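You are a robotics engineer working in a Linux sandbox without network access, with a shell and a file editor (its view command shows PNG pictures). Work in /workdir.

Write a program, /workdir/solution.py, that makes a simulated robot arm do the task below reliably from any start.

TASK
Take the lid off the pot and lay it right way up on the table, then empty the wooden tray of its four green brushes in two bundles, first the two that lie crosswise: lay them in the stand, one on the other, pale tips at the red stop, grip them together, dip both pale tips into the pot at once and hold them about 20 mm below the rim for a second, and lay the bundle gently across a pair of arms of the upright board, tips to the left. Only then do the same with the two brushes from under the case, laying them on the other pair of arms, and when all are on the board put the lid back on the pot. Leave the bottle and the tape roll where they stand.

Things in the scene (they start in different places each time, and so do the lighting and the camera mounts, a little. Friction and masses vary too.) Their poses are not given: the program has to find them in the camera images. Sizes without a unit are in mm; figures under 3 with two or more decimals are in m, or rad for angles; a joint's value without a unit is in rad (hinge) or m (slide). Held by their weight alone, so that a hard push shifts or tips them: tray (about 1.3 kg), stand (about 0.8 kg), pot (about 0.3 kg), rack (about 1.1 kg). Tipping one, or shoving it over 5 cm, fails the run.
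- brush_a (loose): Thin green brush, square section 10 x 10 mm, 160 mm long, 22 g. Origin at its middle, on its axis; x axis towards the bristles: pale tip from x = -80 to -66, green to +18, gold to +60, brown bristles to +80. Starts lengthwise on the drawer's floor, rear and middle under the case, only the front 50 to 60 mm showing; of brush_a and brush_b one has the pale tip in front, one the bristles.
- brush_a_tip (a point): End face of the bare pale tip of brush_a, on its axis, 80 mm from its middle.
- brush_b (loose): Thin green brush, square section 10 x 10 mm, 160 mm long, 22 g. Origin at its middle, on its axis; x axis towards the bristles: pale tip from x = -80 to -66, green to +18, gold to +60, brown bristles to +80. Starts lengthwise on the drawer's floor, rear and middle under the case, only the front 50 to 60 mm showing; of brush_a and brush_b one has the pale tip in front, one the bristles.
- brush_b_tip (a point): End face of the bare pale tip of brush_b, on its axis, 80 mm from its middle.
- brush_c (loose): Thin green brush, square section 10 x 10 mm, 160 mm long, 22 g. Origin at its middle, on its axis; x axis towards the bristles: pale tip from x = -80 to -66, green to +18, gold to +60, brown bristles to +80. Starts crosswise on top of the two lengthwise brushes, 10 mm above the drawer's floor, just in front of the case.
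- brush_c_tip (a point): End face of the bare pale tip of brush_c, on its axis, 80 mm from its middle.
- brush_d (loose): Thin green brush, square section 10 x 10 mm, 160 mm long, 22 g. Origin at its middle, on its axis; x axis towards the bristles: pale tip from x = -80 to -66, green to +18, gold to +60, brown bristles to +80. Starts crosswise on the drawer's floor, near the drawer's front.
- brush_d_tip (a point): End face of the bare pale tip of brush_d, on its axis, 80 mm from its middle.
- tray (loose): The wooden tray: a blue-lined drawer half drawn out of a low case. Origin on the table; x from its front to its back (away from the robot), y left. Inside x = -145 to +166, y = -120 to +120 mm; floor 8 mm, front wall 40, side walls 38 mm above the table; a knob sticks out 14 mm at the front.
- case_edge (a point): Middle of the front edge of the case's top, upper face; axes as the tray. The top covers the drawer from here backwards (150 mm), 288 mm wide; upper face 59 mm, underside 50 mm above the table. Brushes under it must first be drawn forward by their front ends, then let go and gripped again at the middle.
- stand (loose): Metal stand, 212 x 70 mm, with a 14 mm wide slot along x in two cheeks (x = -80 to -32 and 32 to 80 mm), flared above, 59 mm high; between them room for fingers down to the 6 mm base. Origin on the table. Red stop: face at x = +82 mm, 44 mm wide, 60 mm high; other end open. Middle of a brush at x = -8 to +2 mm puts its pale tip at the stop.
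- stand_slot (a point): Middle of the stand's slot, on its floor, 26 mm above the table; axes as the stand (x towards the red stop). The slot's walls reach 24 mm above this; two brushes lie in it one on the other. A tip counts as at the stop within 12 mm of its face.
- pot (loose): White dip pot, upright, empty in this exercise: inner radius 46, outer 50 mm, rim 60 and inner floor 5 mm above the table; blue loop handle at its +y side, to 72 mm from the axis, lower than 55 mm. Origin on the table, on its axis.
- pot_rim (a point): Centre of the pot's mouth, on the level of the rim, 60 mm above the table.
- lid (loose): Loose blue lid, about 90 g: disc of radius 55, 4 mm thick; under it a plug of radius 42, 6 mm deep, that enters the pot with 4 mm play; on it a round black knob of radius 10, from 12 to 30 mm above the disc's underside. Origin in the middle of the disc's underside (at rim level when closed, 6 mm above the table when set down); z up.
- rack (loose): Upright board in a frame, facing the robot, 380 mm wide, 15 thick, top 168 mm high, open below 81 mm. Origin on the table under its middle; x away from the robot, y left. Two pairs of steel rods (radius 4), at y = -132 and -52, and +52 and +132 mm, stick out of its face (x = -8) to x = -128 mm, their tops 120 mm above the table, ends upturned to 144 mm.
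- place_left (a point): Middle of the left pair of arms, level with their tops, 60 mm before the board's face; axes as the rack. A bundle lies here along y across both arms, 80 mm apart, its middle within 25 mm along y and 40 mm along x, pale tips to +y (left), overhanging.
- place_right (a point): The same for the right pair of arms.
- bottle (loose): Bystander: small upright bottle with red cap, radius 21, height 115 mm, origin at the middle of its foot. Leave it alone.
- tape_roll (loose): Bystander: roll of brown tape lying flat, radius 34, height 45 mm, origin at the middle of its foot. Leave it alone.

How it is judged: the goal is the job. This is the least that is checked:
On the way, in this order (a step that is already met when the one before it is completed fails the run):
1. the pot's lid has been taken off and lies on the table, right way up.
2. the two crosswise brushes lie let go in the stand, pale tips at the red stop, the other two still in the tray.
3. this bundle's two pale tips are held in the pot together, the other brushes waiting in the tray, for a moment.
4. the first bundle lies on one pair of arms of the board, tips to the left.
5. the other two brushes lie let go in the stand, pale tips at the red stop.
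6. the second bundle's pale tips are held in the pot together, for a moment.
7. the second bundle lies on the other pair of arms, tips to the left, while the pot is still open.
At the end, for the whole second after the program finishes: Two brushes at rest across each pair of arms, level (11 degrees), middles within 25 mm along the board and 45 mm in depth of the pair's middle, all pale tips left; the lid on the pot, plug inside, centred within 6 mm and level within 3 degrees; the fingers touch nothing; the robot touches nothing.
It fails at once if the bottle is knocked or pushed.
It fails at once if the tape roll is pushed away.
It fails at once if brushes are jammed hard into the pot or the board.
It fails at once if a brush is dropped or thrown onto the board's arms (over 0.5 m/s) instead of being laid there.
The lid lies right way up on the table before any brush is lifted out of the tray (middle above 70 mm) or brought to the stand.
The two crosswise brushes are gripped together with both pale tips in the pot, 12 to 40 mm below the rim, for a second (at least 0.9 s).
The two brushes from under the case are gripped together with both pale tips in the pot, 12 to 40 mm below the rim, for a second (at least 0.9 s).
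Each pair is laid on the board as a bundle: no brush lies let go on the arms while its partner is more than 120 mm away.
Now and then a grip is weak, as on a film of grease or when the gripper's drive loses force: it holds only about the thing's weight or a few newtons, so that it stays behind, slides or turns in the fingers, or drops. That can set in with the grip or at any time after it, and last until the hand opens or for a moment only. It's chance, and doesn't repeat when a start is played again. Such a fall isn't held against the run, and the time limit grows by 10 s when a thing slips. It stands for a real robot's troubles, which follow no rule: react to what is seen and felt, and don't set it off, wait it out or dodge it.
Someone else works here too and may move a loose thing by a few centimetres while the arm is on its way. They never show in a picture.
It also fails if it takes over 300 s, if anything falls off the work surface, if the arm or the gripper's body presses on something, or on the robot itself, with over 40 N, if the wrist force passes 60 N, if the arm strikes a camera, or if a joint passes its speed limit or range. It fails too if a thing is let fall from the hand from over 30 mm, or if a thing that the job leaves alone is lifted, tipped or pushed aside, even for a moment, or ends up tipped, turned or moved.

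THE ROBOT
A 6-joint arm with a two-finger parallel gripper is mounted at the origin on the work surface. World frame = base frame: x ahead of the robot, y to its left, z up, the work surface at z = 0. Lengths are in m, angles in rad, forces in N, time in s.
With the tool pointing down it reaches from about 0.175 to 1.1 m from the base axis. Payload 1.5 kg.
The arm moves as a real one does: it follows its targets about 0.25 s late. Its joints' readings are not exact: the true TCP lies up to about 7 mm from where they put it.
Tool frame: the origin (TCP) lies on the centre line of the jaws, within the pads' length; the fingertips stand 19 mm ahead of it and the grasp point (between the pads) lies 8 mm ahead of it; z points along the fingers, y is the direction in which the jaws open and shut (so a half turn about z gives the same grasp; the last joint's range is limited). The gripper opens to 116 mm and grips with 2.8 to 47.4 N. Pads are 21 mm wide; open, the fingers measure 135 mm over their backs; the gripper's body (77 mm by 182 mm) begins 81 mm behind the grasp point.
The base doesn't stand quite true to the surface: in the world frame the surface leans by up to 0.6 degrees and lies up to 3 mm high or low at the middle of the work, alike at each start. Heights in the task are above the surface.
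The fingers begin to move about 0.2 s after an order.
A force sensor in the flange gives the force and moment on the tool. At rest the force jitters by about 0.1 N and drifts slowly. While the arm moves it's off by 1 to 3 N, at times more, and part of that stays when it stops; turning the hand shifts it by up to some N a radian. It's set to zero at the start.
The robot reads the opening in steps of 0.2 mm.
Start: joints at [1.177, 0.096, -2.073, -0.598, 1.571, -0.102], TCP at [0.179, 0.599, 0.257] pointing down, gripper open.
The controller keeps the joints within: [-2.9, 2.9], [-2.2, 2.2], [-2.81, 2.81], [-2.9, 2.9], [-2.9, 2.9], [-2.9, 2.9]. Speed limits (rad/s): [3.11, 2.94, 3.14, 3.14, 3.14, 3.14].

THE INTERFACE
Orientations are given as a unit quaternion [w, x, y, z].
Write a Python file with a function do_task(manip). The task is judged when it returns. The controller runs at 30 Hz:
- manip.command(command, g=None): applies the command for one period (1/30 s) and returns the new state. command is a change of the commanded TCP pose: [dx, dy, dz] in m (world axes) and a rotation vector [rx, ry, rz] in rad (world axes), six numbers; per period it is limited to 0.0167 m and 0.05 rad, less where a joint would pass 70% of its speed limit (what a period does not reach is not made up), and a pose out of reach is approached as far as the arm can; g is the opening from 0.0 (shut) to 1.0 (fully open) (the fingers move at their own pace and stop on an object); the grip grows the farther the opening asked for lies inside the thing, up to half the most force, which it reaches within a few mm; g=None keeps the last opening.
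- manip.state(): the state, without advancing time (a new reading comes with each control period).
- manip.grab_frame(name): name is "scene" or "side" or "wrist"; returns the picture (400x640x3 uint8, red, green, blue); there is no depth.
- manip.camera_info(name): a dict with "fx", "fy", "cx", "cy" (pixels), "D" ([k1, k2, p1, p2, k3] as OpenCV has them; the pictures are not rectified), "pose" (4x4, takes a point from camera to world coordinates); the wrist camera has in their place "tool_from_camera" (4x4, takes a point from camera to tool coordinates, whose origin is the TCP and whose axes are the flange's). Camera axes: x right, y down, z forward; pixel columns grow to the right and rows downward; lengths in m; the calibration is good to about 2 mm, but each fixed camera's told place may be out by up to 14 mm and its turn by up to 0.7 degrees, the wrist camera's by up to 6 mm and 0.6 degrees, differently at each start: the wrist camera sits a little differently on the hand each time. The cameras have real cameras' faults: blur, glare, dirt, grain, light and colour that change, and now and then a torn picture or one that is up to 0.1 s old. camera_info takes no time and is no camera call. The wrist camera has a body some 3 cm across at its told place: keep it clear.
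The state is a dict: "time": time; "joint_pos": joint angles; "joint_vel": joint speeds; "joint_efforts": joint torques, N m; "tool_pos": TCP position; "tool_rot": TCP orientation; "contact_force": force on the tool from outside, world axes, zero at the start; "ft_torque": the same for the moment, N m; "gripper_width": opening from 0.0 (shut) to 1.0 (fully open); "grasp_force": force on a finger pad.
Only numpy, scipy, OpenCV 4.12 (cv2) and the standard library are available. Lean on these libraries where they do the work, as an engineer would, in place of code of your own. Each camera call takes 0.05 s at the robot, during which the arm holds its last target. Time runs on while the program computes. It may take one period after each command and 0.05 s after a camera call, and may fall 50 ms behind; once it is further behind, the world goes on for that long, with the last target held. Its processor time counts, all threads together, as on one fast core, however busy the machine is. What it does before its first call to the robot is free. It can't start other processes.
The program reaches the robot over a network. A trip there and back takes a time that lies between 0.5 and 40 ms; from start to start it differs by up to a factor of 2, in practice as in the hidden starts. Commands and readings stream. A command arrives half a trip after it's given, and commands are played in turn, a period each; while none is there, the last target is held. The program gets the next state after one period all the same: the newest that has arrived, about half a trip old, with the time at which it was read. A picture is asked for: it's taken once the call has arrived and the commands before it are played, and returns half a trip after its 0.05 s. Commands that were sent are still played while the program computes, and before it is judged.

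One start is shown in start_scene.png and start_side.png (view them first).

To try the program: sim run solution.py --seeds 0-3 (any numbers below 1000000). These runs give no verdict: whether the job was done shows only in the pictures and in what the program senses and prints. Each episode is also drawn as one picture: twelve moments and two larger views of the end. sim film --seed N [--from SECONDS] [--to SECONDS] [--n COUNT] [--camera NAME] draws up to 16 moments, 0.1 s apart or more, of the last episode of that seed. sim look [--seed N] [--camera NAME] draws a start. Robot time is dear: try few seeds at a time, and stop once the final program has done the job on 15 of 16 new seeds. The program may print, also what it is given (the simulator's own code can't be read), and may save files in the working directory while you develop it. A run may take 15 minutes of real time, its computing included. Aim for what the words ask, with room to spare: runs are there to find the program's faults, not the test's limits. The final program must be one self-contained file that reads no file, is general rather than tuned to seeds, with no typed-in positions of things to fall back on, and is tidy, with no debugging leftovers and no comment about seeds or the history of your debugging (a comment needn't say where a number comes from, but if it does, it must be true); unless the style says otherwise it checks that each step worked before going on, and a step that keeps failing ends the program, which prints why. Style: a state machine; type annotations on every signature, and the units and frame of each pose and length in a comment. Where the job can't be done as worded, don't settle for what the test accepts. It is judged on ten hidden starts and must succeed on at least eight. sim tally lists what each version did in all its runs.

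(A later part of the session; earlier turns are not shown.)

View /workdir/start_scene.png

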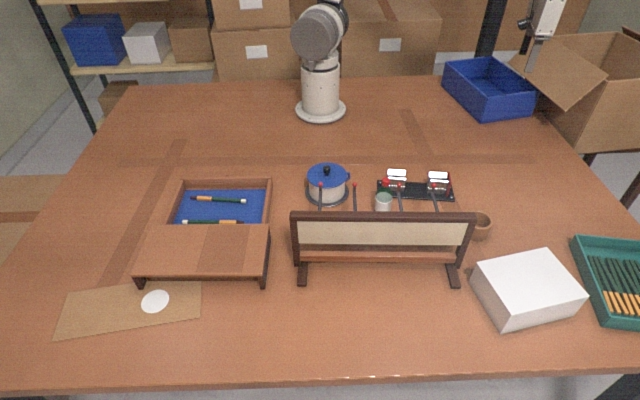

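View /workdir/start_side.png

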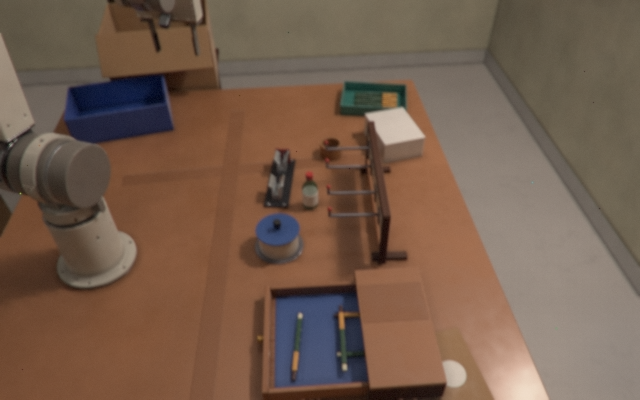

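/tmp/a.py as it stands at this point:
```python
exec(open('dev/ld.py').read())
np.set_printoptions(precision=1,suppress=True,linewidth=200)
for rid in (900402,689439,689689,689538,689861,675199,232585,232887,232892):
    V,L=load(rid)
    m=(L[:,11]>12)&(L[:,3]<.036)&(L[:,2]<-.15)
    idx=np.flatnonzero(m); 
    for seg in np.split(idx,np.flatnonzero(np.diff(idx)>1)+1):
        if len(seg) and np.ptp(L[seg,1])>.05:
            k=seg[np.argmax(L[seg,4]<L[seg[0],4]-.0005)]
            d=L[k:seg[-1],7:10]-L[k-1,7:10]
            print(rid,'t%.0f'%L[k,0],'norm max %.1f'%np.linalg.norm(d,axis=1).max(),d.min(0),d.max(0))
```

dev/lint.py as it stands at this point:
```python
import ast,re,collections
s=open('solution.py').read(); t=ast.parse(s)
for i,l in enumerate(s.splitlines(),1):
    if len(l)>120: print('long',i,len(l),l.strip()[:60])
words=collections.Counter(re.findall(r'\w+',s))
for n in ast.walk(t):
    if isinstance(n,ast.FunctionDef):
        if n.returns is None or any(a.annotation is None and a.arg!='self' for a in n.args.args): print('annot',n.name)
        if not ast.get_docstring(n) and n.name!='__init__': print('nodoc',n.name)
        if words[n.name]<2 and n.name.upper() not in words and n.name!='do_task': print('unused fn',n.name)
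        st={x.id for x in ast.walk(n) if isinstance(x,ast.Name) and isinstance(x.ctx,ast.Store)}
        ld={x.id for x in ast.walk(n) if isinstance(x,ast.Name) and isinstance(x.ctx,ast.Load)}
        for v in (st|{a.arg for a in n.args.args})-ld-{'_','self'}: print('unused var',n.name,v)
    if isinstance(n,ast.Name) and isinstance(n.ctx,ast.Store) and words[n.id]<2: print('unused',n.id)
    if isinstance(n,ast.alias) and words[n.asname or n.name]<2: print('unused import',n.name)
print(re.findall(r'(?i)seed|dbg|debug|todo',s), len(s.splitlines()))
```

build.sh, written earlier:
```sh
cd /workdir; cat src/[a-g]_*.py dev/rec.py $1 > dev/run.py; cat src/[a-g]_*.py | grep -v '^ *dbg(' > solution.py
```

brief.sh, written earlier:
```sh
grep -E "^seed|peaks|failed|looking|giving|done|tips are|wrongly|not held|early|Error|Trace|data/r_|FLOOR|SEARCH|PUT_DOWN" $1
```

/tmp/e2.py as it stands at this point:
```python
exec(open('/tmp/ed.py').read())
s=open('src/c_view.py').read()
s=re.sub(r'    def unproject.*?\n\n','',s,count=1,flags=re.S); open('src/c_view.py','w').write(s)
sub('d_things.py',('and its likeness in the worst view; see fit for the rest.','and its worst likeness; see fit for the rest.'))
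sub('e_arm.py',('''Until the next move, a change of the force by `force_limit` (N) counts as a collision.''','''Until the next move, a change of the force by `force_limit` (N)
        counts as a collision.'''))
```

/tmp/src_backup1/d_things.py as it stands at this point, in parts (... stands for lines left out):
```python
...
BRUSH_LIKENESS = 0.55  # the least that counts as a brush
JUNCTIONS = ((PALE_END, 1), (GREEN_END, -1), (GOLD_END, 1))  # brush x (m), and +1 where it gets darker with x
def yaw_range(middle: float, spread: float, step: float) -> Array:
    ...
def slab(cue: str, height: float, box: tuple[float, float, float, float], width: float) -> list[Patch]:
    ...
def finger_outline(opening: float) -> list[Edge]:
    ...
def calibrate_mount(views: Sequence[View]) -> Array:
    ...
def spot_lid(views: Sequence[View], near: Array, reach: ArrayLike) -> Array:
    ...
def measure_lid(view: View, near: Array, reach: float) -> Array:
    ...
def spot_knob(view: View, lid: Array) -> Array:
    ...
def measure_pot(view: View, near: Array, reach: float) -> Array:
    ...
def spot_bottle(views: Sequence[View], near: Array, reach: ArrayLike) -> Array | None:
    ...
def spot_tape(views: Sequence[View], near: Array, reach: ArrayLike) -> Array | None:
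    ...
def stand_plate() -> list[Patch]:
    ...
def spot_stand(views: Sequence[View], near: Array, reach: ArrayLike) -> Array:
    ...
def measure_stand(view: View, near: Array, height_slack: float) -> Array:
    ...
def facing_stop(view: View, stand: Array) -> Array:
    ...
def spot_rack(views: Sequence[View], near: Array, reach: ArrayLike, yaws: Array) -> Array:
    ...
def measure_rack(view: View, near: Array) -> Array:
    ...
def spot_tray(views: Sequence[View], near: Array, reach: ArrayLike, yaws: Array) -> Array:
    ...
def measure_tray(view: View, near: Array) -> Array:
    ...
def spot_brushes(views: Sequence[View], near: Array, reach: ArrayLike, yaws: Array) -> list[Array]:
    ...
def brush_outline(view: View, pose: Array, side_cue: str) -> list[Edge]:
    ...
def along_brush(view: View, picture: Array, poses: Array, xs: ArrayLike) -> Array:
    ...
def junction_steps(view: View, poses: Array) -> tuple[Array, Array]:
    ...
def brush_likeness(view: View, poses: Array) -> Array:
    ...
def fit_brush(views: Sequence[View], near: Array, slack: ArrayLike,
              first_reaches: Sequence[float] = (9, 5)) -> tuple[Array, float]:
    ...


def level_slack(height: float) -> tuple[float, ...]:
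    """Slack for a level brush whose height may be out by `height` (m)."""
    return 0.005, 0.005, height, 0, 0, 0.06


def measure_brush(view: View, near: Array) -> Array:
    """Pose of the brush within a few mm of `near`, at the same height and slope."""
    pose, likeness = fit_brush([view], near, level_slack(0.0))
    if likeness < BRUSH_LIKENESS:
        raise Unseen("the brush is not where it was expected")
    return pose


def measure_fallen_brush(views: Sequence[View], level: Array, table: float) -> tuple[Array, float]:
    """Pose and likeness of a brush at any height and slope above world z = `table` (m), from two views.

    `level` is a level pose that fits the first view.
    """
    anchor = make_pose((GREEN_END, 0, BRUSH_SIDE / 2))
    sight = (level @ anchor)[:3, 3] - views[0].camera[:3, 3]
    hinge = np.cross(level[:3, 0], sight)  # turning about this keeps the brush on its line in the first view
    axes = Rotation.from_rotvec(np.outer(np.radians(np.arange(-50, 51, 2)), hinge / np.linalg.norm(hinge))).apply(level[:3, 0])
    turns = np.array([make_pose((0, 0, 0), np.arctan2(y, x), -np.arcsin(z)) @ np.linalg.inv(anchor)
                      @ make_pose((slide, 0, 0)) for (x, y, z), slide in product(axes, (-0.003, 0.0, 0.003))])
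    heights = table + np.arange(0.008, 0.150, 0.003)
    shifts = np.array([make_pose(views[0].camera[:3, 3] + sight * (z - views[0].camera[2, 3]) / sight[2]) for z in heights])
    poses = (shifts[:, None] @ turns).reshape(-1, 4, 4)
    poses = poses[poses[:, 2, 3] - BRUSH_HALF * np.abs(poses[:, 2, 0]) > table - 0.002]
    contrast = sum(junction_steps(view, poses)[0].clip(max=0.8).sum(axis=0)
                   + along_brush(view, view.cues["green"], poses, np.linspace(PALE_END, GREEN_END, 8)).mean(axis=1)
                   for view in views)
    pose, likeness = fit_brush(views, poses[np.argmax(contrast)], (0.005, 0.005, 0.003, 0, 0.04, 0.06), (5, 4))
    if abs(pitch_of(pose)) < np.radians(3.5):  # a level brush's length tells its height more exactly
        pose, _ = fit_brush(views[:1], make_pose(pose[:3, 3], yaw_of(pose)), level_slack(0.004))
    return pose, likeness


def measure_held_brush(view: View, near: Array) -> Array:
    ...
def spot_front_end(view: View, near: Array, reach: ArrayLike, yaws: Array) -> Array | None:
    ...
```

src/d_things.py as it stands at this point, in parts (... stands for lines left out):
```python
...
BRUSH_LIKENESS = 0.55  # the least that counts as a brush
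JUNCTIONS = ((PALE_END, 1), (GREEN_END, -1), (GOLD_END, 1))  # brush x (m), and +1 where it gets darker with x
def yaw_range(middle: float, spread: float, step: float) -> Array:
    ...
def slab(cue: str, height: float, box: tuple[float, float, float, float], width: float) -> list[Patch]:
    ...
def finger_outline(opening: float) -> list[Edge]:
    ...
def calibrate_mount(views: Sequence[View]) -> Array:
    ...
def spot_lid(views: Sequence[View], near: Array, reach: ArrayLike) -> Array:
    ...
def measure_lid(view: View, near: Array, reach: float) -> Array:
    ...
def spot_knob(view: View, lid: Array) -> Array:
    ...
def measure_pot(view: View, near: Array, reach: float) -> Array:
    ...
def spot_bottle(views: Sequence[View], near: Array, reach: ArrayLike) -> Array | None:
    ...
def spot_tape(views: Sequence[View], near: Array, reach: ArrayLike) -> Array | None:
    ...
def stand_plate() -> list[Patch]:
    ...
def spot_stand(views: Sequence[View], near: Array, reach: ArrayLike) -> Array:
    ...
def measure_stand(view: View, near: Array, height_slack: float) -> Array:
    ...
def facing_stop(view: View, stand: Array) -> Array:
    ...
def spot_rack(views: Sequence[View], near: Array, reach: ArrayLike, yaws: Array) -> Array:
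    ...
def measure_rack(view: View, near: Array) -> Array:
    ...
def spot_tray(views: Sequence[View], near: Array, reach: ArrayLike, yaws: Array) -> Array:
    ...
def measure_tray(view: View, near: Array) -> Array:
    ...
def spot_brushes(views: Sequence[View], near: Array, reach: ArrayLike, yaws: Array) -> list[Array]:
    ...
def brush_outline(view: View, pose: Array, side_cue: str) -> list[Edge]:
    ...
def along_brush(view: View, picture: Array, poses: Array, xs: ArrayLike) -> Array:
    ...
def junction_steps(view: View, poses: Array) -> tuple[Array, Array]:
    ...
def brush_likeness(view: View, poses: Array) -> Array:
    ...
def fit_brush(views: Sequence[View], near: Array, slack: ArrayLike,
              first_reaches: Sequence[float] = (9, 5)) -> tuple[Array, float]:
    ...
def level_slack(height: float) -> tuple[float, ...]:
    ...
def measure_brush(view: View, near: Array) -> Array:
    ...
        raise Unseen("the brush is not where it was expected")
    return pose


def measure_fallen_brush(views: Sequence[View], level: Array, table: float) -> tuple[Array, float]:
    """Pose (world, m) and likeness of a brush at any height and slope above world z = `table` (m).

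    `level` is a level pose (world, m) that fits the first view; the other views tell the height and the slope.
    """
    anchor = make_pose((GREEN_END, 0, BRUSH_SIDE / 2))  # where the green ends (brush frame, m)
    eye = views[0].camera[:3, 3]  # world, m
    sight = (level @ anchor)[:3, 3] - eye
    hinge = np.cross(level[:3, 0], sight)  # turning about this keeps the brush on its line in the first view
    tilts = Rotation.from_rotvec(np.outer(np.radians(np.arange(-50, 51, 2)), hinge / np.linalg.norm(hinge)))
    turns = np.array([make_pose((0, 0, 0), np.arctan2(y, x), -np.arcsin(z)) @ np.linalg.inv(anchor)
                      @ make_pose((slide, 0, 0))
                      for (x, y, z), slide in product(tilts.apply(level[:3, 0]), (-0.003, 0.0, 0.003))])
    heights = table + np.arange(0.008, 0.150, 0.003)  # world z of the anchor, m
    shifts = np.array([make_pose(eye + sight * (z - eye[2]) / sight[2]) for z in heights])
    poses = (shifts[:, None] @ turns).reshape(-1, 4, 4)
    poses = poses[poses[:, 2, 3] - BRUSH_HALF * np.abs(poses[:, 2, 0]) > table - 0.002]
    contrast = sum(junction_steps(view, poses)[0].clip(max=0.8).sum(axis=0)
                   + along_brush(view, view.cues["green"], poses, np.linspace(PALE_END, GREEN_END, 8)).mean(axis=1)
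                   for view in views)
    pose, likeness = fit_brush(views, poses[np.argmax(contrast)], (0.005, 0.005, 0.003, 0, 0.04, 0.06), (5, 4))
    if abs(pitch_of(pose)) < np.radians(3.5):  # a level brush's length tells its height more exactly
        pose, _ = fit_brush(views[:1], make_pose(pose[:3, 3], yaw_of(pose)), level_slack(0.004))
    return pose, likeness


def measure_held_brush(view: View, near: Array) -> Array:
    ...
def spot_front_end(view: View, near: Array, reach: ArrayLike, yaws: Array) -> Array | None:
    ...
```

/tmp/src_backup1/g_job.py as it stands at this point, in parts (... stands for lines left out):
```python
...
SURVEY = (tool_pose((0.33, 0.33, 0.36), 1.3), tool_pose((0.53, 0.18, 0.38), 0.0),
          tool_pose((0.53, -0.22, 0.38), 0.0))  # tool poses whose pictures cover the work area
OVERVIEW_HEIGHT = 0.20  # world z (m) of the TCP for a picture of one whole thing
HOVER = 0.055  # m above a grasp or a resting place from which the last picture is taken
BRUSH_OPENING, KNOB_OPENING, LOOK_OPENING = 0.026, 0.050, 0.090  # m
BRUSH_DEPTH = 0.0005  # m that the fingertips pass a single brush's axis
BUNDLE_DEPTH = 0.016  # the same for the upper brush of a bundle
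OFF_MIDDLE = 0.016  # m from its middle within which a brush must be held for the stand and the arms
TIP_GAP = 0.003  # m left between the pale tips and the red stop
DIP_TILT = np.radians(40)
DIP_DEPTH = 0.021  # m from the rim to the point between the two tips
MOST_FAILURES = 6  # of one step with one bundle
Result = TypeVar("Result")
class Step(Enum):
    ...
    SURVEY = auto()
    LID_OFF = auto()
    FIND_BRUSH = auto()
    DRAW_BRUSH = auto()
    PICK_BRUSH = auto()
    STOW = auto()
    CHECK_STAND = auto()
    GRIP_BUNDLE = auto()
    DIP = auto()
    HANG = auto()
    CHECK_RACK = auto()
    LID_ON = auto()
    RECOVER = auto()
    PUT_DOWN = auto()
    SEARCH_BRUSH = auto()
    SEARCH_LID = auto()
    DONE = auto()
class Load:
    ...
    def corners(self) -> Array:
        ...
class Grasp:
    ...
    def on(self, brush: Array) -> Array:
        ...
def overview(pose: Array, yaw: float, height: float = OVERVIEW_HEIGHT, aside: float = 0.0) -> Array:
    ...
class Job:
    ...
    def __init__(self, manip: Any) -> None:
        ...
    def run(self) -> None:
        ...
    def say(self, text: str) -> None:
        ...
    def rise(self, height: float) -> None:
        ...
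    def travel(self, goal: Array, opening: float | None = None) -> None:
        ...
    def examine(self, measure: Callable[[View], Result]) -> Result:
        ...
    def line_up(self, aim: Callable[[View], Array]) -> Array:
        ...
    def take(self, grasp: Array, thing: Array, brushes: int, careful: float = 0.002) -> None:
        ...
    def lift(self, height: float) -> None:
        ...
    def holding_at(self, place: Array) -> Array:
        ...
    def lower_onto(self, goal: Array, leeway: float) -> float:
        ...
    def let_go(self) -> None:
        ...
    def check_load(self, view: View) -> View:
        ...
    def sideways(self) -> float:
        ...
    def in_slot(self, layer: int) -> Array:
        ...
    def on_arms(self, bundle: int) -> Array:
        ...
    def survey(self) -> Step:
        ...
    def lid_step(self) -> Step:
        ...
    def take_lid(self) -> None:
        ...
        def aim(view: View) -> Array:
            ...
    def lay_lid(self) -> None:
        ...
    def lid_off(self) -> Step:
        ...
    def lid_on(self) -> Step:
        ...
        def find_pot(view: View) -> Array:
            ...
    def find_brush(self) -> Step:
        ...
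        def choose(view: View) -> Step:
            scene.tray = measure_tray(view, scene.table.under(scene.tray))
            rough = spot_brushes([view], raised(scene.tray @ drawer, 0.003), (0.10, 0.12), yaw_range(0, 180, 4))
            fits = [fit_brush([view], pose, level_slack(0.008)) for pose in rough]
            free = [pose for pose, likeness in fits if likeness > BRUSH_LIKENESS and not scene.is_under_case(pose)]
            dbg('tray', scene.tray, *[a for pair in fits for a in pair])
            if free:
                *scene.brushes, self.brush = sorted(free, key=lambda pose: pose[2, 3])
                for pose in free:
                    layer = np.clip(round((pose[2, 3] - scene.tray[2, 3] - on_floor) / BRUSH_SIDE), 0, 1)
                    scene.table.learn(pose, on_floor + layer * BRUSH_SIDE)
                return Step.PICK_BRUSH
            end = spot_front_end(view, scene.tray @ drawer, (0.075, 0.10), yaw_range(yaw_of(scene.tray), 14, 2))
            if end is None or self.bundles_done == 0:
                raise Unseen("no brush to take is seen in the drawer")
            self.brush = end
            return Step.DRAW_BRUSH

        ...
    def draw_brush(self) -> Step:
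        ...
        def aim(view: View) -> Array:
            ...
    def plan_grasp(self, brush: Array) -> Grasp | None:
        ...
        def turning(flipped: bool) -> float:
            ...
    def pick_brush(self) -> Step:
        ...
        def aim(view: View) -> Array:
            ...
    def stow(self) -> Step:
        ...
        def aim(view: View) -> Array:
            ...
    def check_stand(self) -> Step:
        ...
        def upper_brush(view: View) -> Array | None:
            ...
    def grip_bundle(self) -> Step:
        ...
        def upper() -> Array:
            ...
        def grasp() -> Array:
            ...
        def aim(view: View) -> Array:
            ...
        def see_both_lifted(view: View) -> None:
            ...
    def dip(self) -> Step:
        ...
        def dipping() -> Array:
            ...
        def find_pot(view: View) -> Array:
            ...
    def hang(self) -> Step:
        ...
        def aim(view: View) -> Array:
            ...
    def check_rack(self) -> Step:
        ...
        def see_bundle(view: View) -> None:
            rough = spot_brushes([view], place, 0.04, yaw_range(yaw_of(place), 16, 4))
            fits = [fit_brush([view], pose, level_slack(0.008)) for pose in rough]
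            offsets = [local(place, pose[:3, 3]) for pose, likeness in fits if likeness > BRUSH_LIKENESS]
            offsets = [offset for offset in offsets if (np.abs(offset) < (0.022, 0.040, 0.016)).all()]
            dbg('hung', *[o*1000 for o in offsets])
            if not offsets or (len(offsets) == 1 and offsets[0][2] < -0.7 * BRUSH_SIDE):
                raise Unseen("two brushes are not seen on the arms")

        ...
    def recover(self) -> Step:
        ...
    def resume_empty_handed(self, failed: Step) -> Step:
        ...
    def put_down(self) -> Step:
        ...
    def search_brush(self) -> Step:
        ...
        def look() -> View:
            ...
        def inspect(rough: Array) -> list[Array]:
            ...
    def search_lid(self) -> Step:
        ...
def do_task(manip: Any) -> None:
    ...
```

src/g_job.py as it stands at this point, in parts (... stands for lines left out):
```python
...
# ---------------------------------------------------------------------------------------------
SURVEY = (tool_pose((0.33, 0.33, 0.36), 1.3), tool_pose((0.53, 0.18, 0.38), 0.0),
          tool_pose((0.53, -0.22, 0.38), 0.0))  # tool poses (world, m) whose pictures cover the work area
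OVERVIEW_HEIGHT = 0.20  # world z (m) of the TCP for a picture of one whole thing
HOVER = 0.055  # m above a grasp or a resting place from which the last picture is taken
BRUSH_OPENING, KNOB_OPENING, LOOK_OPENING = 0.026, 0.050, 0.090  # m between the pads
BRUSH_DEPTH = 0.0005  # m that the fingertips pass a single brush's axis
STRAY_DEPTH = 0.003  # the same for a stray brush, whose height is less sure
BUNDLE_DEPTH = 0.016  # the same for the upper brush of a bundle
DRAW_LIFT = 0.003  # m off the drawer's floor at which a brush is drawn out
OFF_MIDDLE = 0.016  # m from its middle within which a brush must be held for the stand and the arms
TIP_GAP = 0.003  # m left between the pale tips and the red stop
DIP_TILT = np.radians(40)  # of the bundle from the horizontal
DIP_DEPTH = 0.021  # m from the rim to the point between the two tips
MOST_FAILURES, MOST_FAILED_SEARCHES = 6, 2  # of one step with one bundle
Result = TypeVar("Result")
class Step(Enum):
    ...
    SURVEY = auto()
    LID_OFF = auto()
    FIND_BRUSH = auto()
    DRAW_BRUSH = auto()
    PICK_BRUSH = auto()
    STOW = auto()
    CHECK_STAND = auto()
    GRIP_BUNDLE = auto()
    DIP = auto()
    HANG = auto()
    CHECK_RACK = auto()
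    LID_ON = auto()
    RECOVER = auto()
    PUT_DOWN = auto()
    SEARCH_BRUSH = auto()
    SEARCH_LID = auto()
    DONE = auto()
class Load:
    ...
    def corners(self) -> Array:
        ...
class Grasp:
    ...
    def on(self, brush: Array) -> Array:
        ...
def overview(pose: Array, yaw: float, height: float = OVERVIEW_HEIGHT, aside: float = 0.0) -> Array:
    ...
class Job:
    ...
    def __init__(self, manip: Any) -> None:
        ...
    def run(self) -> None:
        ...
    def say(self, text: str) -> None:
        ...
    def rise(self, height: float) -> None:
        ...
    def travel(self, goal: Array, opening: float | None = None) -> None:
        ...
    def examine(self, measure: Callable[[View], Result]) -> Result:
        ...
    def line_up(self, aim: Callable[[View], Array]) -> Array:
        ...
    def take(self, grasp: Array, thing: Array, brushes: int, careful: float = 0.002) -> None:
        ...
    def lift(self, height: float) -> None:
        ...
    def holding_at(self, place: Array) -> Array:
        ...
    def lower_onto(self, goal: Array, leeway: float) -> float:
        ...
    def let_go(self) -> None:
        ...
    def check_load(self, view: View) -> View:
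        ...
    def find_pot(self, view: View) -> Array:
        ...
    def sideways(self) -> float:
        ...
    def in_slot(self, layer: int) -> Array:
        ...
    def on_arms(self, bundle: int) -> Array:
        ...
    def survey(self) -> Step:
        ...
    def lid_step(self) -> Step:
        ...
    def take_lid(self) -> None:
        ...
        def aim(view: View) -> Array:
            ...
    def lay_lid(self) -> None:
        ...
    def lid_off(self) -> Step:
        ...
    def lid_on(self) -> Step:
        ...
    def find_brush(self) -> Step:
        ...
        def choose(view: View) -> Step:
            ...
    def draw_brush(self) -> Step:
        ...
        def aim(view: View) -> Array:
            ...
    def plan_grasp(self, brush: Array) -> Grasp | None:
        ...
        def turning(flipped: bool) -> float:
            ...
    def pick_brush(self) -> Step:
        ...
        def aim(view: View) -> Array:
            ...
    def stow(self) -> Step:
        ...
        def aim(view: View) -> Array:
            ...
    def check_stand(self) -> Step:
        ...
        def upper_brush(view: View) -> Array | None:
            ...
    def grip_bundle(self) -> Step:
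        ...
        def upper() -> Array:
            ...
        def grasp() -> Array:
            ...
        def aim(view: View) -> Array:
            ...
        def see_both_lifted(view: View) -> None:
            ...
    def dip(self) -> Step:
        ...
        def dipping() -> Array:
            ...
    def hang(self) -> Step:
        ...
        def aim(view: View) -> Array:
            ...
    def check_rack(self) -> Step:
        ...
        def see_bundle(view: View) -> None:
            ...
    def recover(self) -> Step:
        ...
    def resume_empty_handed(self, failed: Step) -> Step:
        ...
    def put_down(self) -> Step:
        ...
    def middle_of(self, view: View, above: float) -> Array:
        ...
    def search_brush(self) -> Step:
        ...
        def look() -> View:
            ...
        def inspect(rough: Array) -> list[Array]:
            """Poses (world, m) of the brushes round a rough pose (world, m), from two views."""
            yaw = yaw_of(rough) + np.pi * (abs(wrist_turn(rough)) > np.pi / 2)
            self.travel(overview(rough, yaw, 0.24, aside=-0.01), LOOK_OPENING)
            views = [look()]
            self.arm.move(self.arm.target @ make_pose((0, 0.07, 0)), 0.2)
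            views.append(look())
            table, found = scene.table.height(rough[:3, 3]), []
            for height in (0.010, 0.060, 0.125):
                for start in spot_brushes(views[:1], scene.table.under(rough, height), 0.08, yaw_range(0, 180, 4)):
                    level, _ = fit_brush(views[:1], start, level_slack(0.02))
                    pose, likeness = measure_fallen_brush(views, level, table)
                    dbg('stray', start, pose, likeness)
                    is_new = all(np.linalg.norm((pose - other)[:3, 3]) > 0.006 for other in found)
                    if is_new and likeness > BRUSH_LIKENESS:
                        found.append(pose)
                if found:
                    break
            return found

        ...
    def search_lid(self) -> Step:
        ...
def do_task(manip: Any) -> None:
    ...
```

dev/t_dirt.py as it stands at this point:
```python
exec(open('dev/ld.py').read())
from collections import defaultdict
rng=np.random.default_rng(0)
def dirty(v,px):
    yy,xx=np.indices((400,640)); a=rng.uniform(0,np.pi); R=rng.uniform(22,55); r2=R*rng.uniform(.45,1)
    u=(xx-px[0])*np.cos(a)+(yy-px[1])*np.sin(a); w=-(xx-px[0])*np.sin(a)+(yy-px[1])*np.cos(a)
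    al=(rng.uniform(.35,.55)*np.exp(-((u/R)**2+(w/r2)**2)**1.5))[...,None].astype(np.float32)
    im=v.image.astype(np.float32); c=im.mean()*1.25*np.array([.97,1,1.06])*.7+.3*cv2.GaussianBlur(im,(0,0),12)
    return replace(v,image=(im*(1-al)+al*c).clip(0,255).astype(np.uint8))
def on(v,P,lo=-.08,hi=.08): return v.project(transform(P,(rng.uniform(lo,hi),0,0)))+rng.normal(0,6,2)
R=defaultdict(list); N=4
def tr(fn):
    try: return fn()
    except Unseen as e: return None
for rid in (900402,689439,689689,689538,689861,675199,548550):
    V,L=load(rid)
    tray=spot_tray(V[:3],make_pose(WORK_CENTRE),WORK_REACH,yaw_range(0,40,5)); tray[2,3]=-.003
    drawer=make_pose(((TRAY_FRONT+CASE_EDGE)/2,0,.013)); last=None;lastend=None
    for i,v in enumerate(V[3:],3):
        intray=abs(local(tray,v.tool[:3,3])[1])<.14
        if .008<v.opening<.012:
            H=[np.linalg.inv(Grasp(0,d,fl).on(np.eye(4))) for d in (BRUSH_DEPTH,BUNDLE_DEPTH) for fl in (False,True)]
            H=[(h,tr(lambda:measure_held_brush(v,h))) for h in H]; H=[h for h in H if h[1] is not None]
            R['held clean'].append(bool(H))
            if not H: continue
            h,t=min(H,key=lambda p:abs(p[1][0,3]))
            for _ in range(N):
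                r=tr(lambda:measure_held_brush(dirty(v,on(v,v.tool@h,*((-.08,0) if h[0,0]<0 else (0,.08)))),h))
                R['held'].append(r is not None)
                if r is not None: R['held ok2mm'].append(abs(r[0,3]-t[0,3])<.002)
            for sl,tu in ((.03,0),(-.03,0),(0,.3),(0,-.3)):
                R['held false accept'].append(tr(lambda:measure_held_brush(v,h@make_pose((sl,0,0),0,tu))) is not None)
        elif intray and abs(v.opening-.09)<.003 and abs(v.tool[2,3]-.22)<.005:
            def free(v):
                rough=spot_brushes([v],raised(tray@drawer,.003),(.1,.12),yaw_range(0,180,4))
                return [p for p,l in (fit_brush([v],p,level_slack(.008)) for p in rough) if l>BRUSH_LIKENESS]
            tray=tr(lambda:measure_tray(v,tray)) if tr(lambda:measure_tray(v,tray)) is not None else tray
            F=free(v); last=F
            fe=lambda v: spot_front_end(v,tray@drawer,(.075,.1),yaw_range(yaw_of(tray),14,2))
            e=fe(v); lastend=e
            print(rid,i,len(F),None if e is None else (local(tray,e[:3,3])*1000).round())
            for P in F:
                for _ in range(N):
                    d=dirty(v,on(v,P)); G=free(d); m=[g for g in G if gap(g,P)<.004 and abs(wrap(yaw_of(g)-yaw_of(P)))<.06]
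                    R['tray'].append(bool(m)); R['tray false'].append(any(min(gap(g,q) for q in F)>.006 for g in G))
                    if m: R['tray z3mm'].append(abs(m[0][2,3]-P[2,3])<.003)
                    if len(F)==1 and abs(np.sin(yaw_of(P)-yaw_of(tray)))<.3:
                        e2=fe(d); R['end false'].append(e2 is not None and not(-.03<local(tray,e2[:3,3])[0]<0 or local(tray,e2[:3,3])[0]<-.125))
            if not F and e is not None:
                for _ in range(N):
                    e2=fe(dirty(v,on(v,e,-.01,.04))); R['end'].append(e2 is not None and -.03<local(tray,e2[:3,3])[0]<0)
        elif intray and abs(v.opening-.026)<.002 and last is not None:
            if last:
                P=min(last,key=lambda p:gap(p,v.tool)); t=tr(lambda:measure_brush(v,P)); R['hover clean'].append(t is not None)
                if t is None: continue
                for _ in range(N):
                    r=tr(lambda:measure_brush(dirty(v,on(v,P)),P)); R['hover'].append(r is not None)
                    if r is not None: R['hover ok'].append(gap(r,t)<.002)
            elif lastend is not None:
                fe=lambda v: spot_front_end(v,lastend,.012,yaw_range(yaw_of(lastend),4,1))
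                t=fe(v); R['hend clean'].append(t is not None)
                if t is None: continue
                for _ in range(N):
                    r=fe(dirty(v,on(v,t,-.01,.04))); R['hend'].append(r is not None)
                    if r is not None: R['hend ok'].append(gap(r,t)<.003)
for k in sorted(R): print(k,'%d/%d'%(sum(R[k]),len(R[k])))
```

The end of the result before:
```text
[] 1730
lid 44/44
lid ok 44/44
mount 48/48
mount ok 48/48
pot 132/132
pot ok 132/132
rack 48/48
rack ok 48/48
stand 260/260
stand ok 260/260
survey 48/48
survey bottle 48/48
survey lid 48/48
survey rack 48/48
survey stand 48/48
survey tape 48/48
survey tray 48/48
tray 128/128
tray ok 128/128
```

```bash
cd /workdir && sim run solution.py --seeds 104 > v3.txt; sh dev/brief.sh v3.txt | cut -c1-200; sh dev/build.sh dev/inject.py; sim run dev/run.py --seeds 5,7 > logs5.txt; grep -v "^ *v[0-9]* \(held\|stand\|red\|touch\|pot\|dip\|body\|left\|lid\|load\|scene\|tray\)" logs5.txt | cut -c1-170
```

```text
seed 104: ran (190.86 s, 1.88 s of it while the program computed)
  peaks (forces smoothed over 0.04 s; joint_speed as a share of its limit): {'wrist_N': 11.81, 'joint_speed': 0.57}
      75.0 s  the tips are 16 and 24 mm below the rim
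     112.2 s  PICK_BRUSH failed: the grip is only 6.6 N
     163.2 s  the tips are 16 and 24 mm below the rim
     189.5 s  the job is done
seed 104 drawn, picture: /workdir/pics/film_38_104.png
seed 5: ran (252.35 s, 9.6 s of it while the program computed)
  peaks (forces smoothed over 0.04 s; joint_speed as a share of its limit): {'wrist_N': 9.0, 'joint_speed': 0.56}
  printed:
    /workdir/data/r_223997297.pkl
       0.0 s  SURVEY
       6.4 s  LID_OFF
              v3 take [ 0.198  0.443 -0.365] w 0.01938 F 23.7 room 9
      20.9 s  CHECK_STAND
      23.3 s  FIND_BRUSH
      25.9 s  PICK_BRUSH
              v8 brush (569.7 -277.4 18.8 y84.9 p-0.0) Grasp(along=np.float64(0.0), depth=0.0005, flipped=False, opening=0.026, aside=0.0)
              v8 take [0.127 0.302 0.216] w 0.009688 F 23.69 room 14.47
      32.2 s  STOW
      40.5 s  CHECK_STAND
      42.6 s  FIND_BRUSH
      45.1 s  PICK_BRUSH
              v12 brush (468.1 -271.5 10.6 y-93.8 p0.0) Grasp(along=np.float64(0.0), depth=0.0005, flipped=False, opening=0.026, aside=0.0)
      51.0 s  PICK_BRUSH failed: the grip is only 4.7 N
      51.0 s  RECOVER
      52.3 s  FIND_BRUSH
      55.1 s  PICK_BRUSH
              v14 brush (468.2 -271.5 10.7 y-94.7 p0.0) Grasp(along=np.float64(0.0), depth=0.0005, flipped=False, opening=0.026, aside=0.0)
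              v14 take [ 0.221  0.438 -0.359] w 0.009688 F 23.69 room 5.136
      61.7 s  STOW
      68.6 s  CHECK_STAND
      70.6 s  GRIP_BUNDLE
      75.0 s  GRIP_BUNDLE failed: the grip is only 12.0 N
      75.0 s  RECOVER
      76.3 s  CHECK_STAND
      78.3 s  GRIP_BUNDLE
              v19 take [0.052 0.317 0.017] w 0.009878 F 23.7 room 19
      85.1 s  DIP
      91.8 s  the tips are 16 and 24 mm below the rim
      93.1 s  HANG
    INJECT ('HANG', 't>0.1') (417.3 -22.9 187.3 y87.9 p6.6)
      94.0 s  HANG failed: the thing has slipped out of the fingers
      94.0 s  RECOVER
      94.6 s  FIND_BRUSH
      94.6 s  SEARCH_BRUSH
              v26 stray (405.3 2.4 4.8 y-112.0 p0.0) (405.7 2.3 50.2 y-110.1 p-34.7) 1
              v26 stray (425.3 -3.6 4.8 y-104.0 p0.0) (423.3 -3.9 49.0 y-103.6 p-34.0) 1
     101.1 s  PICK_BRUSH
              v27 brush (406.2 2.4 50.0 y-111.1 p-34.7) Grasp(along=np.float64(0.055), depth=0.003, flipped=False, opening=0.018, aside=-0.0025)
              v27 take [ 0.213  0.317 -0.331] w 0.009308 F 23.68 room -10.3
     111.5 s  PUT_DOWN
     119.5 s  SEARCH_BRUSH
              v30 stray (285.7 355.7 1.7 y-112.0 p0.0) (286.4 355.2 -2.5 y-112.0 p0.0) 1
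     126.2 s  PICK_BRUSH
              v31 brush (287.0 354.8 -2.5 y-112.2 p0.0) Grasp(along=np.float64(0.0), depth=0.003, flipped=False, opening=0.026, aside=0.0)
              v31 take [ 0.216  0.421 -0.361] w 0.009688 F 23.68 room 2.765
     136.4 s  STOW
     142.1 s  CHECK_STAND
     144.2 s  FIND_BRUSH
     144.2 s  SEARCH_BRUSH
              v37 stray (427.9 33.1 4.4 y68.0 p-0.0) (435.9 41.5 35.7 y74.5 p16.4) 0.6667
     155.0 s  PICK_BRUSH
              v38 brush (436.7 41.4 35.6 y74.0 p16.4) Grasp(along=np.float64(-0.01), depth=0.003, flipped=False, opening=0.018, aside=0.0)
     164.4 s  PICK_BRUSH failed: the fingers have closed on nothing
     164.4 s  RECOVER
     166.0 s  FIND_BRUSH
     166.0 s  SEARCH_BRUSH
              v42 stray (427.7 33.1 4.4 y68.0 p-0.0) (435.4 41.6 35.7 y75.2 p16.6) 0.6667
     176.6 s  PICK_BRUSH
              v43 brush (436.6 41.0 35.8 y74.0 p16.6) Grasp(along=np.float64(-0.01), depth=0.003, flipped=False, opening=0.018, aside=0.0)
     186.0 s  PICK_BRUSH failed: the fingers have closed on nothing
     186.0 s  RECOVER
     187.6 s  FIND_BRUSH
     187.6 s  SEARCH_BRUSH
              v47 stray (427.7 33.2 4.4 y68.0 p-0.0) (435.5 41.7 35.7 y75.1 p16.3) 0.6667
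     198.2 s  PICK_BRUSH
              v48 brush (436.5 41.1 35.7 y74.2 p16.3) Grasp(along=np.float64(-0.01), depth=0.003, flipped=False, opening=0.018, aside=0.0)
     207.6 s  PICK_BRUSH failed: the fingers have closed on nothing
     207.6 s  RECOVER
     209.3 s  FIND_BRUSH
     209.3 s  SEARCH_BRUSH
              v52 stray (427.7 33.0 4.4 y68.0 p-0.0) (436.2 41.3 35.5 y74.1 p16.7) 0.6667
     220.0 s  PICK_BRUSH
              v53 brush (436.6 40.8 35.6 y74.0 p16.7) Grasp(along=np.float64(-0.01), depth=0.003, flipped=False, opening=0.018, aside=0.0)
     229.4 s  PICK_BRUSH failed: the fingers have closed on nothing
     229.4 s  RECOVER
     231.1 s  FIND_BRUSH
     231.1 s  SEARCH_BRUSH
              v57 stray (427.7 33.1 4.4 y68.0 p-0.0) (436.0 41.5 35.2 y74.4 p16.2) 0.6667
     241.6 s  PICK_BRUSH
              v58 brush (436.5 41.0 35.3 y74.0 p16.2) Grasp(along=np.float64(-0.01), depth=0.003, flipped=False, opening=0.018, aside=0.0)
     251.0 s  PICK_BRUSH failed: the fingers have closed on nothing
     251.0 s  giving up: PICK_BRUSH has failed 6 times, the last time because the fingers have closed on nothing
seed 7: ran (189.38 s, 5.12 s of it while the program computed)
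  peaks (forces smoothed over 0.04 s; joint_speed as a share of its limit): {'wrist_N': 40.59, 'joint_speed': 0.59}
  printed:
    /workdir/data/r_223997293.pkl
       0.0 s  SURVEY
       6.4 s  LID_OFF
              v3 take [ 0.189  0.408 -0.369] w 0.01938 F 23.7 room 9
      20.9 s  CHECK_STAND
      23.9 s  FIND_BRUSH
      26.4 s  PICK_BRUSH
              v8 brush (556.2 -281.3 18.1 y88.1 p-0.0) Grasp(along=np.float64(0.0), depth=0.0005, flipped=False, opening=0.026, aside=0.0)
      32.1 s  PICK_BRUSH failed: the grip is only 10.0 N
      32.1 s  RECOVER
      33.4 s  FIND_BRUSH
      36.2 s  PICK_BRUSH
              v10 brush (556.2 -281.8 18.2 y88.0 p-0.0) Grasp(along=np.float64(0.0), depth=0.0005, flipped=False, opening=0.026, aside=0.0)
              v10 take [ 0.   1.  -0.7] w 0.009878 F 23.41 room 13.52
      42.7 s  STOW
      51.0 s  CHECK_STAND
      53.0 s  FIND_BRUSH
      55.5 s  PICK_BRUSH
              v14 brush (463.4 -268.8 11.4 y-98.4 p0.0) Grasp(along=np.float64(0.0), depth=0.0005, flipped=False, opening=0.026, aside=0.0)
              v14 take [ 0.4  0.7 -0.4] w 0.009498 F 23.7 room 6.825
      62.1 s  STOW
      68.4 s  CHECK_STAND
      70.4 s  GRIP_BUNDLE
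              v17 take [0.1 0.7 0.3] w 0.009878 F 23.7 room 19
      77.0 s  DIP
    INJECT ('DIP', 'pitch_of(p)>0.4') (442.7 198.4 146.7 y85.6 p24.0)
      80.6 s  DIP failed: the thing has slipped out of the fingers
      80.6 s  RECOVER
      82.5 s  FIND_BRUSH
      82.5 s  SEARCH_BRUSH
              v22 stray (428.8 218.6 2.5 y-88.0 p0.0) (426.6 219.5 48.2 y-88.2 p-35.2) 1
              v22 stray (448.8 222.6 2.5 y-80.0 p0.0) (445.0 221.6 51.5 y-80.5 p-35.7) 1
      89.1 s  PICK_BRUSH
              v23 brush (444.5 223.8 49.9 y-80.8 p-35.7) Grasp(along=np.float64(0.045), depth=0.003, flipped=False, opening=0.018, aside=0.0025)
              v23 take [-0.1  0.7 -0.4] w 0.009308 F 23.66 room -9.722
      99.4 s  PUT_DOWN
     107.0 s  SEARCH_BRUSH
              v26 stray (242.7 340.9 3.0 y-80.0 p0.0) (242.5 341.4 -3.5 y-80.8 p-4.0) 1
     114.7 s  PICK_BRUSH
              v27 brush (241.6 340.9 -3.5 y-79.5 p-4.0) Grasp(along=np.float64(0.0), depth=0.003, flipped=False, opening=0.026, aside=0.0)
              v27 take [0.7 1.2 4.7] w 0.009498 F 23.67 room -0.1238
     125.5 s  STOW
     129.9 s  STOW failed: the hand has run into something
     129.9 s  RECOVER
     130.7 s  STOW
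     135.8 s  CHECK_STAND
     137.8 s  FIND_BRUSH
     137.8 s  SEARCH_BRUSH
              v34 stray (429.5 222.7 2.5 y-88.0 p0.0) (426.6 219.5 51.5 y-88.1 p-35.7) 1
     147.5 s  PICK_BRUSH
              v35 brush (426.7 222.3 49.5 y-89.0 p-35.7) Grasp(along=np.float64(0.0), depth=0.003, flipped=False, opening=0.026, aside=0.0)
              v35 take [ 0.173  0.439 -0.268] w 0.009308 F 23.65 room -2.803
     157.9 s  STOW
     163.1 s  CHECK_STAND
     165.1 s  GRIP_BUNDLE
              v38 take [0.  0.8 0.2] w 0.009878 F 23.69 room 19
     172.0 s  DIP
     178.6 s  the tips are 16 and 24 mm below the rim
     180.0 s  HANG
              v43 rack (695.4 59.2 -8.2 y-4.2 p0.0) -0.008216
     186.3 s  CHECK_RACK
              v44 hung [-0.1  0.9  1.7]
     188.0 s  FIND_BRUSH
    stopped by harness
seed 5 drawn, picture: /workdir/pics/film_40_5.png
seed 7 drawn, picture: /workdir/pics/film_40_7.png
2 run
```

```bash
cd /workdir && cat > /tmp/a.py <<'E'
exec(open('dev/ld.py').read())
V,L=load(997297)
P=make_pose((.4359,.0415,.0357),np.radians(74.5),np.radians(16.4))
o=[]
for k in (26,36,37,38):
    v=V[k];im=v.image.copy()
    if k>30:
      for x in (-.08,-.066,.018,.06,.08): cv2.circle(im,tuple(v.project(transform(P,(x,0,.005))).round().astype(int)),2,(255,0,0) if x>-.07 else (0,255,255),-1)
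    o.append(im)
show(o)
E
python3 /tmp/a.py
```

View /workdir/pics/t.png

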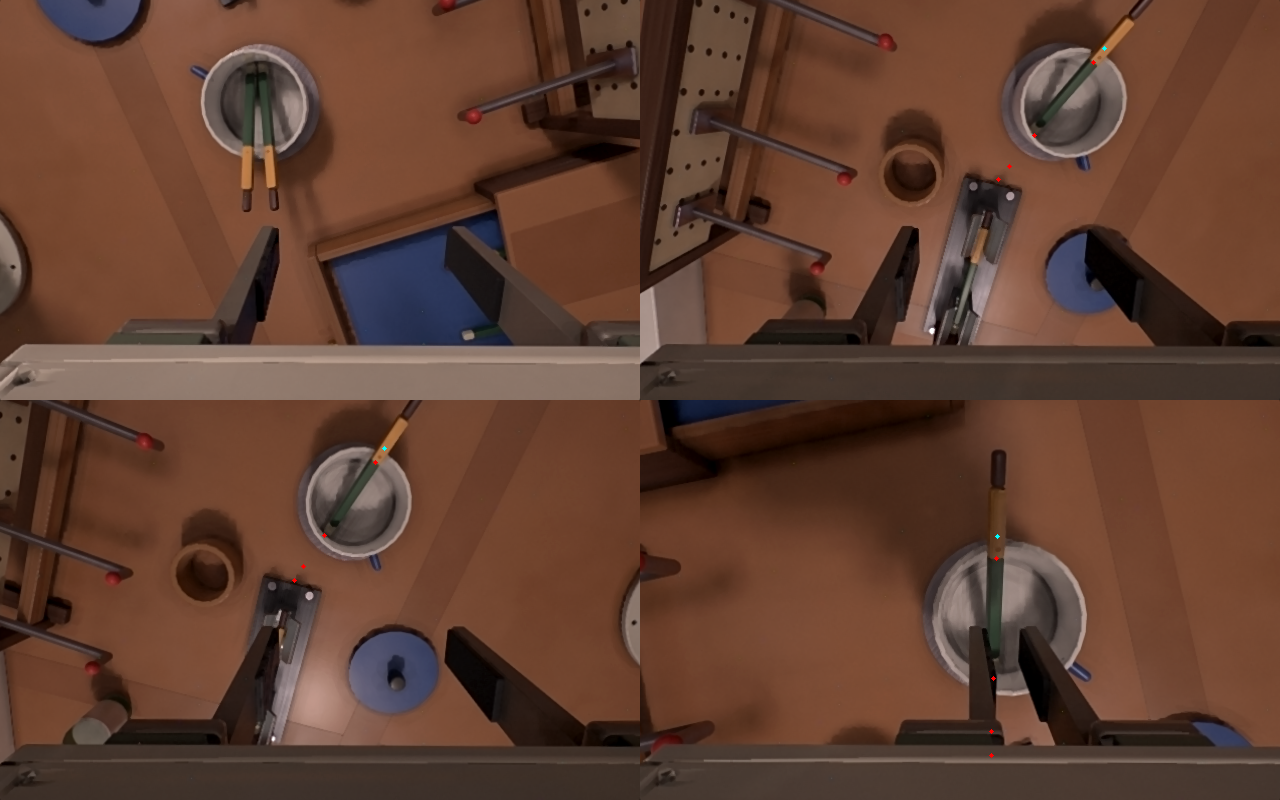

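```bash
cd /workdir && cat > /tmp/e6.py <<'E'
exec(open('/tmp/ed.py').read())
sub('d_things.py',('''def measure_brush(''','''def better_way_round(measure: Callable[[Array], tuple[Array, float]], rough: Array) -> tuple[Array, float]:
    """The likelier result of measuring from a rough pose (world, m) and from it with the green's ends swapped."""
    swapped = rough @ make_pose((PALE_END + GREEN_END, 0, 0), np.pi)
    return max(measure(rough), measure(swapped), key=lambda result: result[1])


def measure_brush('''),
('''def measure_fallen_brush(views: Sequence[View], level: Array, table: float) -> tuple[Array, float]:''',
 '''def measure_fallen_brush(views: Sequence[View], rough: Array, table: float) -> tuple[Array, float]:'''),
('''    `level` is a level pose (world, m) that fits the first view; the other views tell the height and the slope.
    """
''','''    `rough` is a level pose (world, m) found in the first view; the other views tell the height and the slope.
    """
    level, _ = fit_brush(views[:1], rough, level_slack(0.02))
'''))
sub('g_job.py',
('''            fits = [fit_brush([view], pose, level_slack(0.008)) for pose in rough]
            free =''','''            fits = [better_way_round(partial(fit_brush, [view], slack=level_slack(0.008)), pose) for pose in rough]
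            free ='''),
('''                    level, _ = fit_brush(views[:1], start, level_slack(0.02))
                    pose, likeness = measure_fallen_brush(views, level, table)
''','''                    pose, likeness = better_way_round(partial(measure_fallen_brush, views, table=table), start)
'''),
('STRAY_DEPTH = 0.003','STRAY_DEPTH = 0.0015'))
E
python3 /tmp/e6.py; sh dev/build.sh; python3 dev/lint.py
sed -i 's/(fit_brush(\[v\],p,level_slack(.008)) for p in rough)/(better_way_round(partial(fit_brush,[v],slack=level_slack(.008)),p) for p in rough)/; s/^                    if m: R\[.tray z3mm/                    [print("FALSE",rid,i,f(g),[f(q) for q in F]) for g in G if min(gap(g,q) for q in F)>.006]\n&/' dev/t_dirt.py; python3 dev/t_dirt.py | grep -v "^[0-9]"
cat > /tmp/a.py <<'E'
exec(open('dev/ld.py').read())
V,L=load(997297)
t=time.time()
print([ (f(p),l) for p,l in [better_way_round(partial(measure_fallen_brush,V[36:38],table=-.006),make_pose((.4279,.0331,.0044),np.radians(68)))]],time.time()-t)
print([ (f(p),l) for p,l in [better_way_round(partial(measure_fallen_brush,V[25:27],table=-.006),make_pose(p,np.radians(y))) for p,y in (((.4053,.0024,.0048),-112),((.4253,-.0036,.0048),-104))]])
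E
python3 /tmp/a.py
```

```text
[] 1736
end 41/44
end false 11/52
held 390/392
held clean 98/98
held false accept 170/392
held ok2mm 390/390
hend 43/44
hend clean 11/11
hend ok 43/43
hover 136/136
hover clean 34/34
hover ok 136/136
tray 121/144
tray false 0/144
tray z3mm 121/121
[('(422.3 -6.0 47.6 y-103.7 p-34.1)', 1.0)] 0.3041510581970215
[('(405.7 2.3 50.2 y-110.1 p-34.7)', 1.0), ('(423.3 -3.9 49.1 y-103.7 p-34.0)', 1.0)]
```

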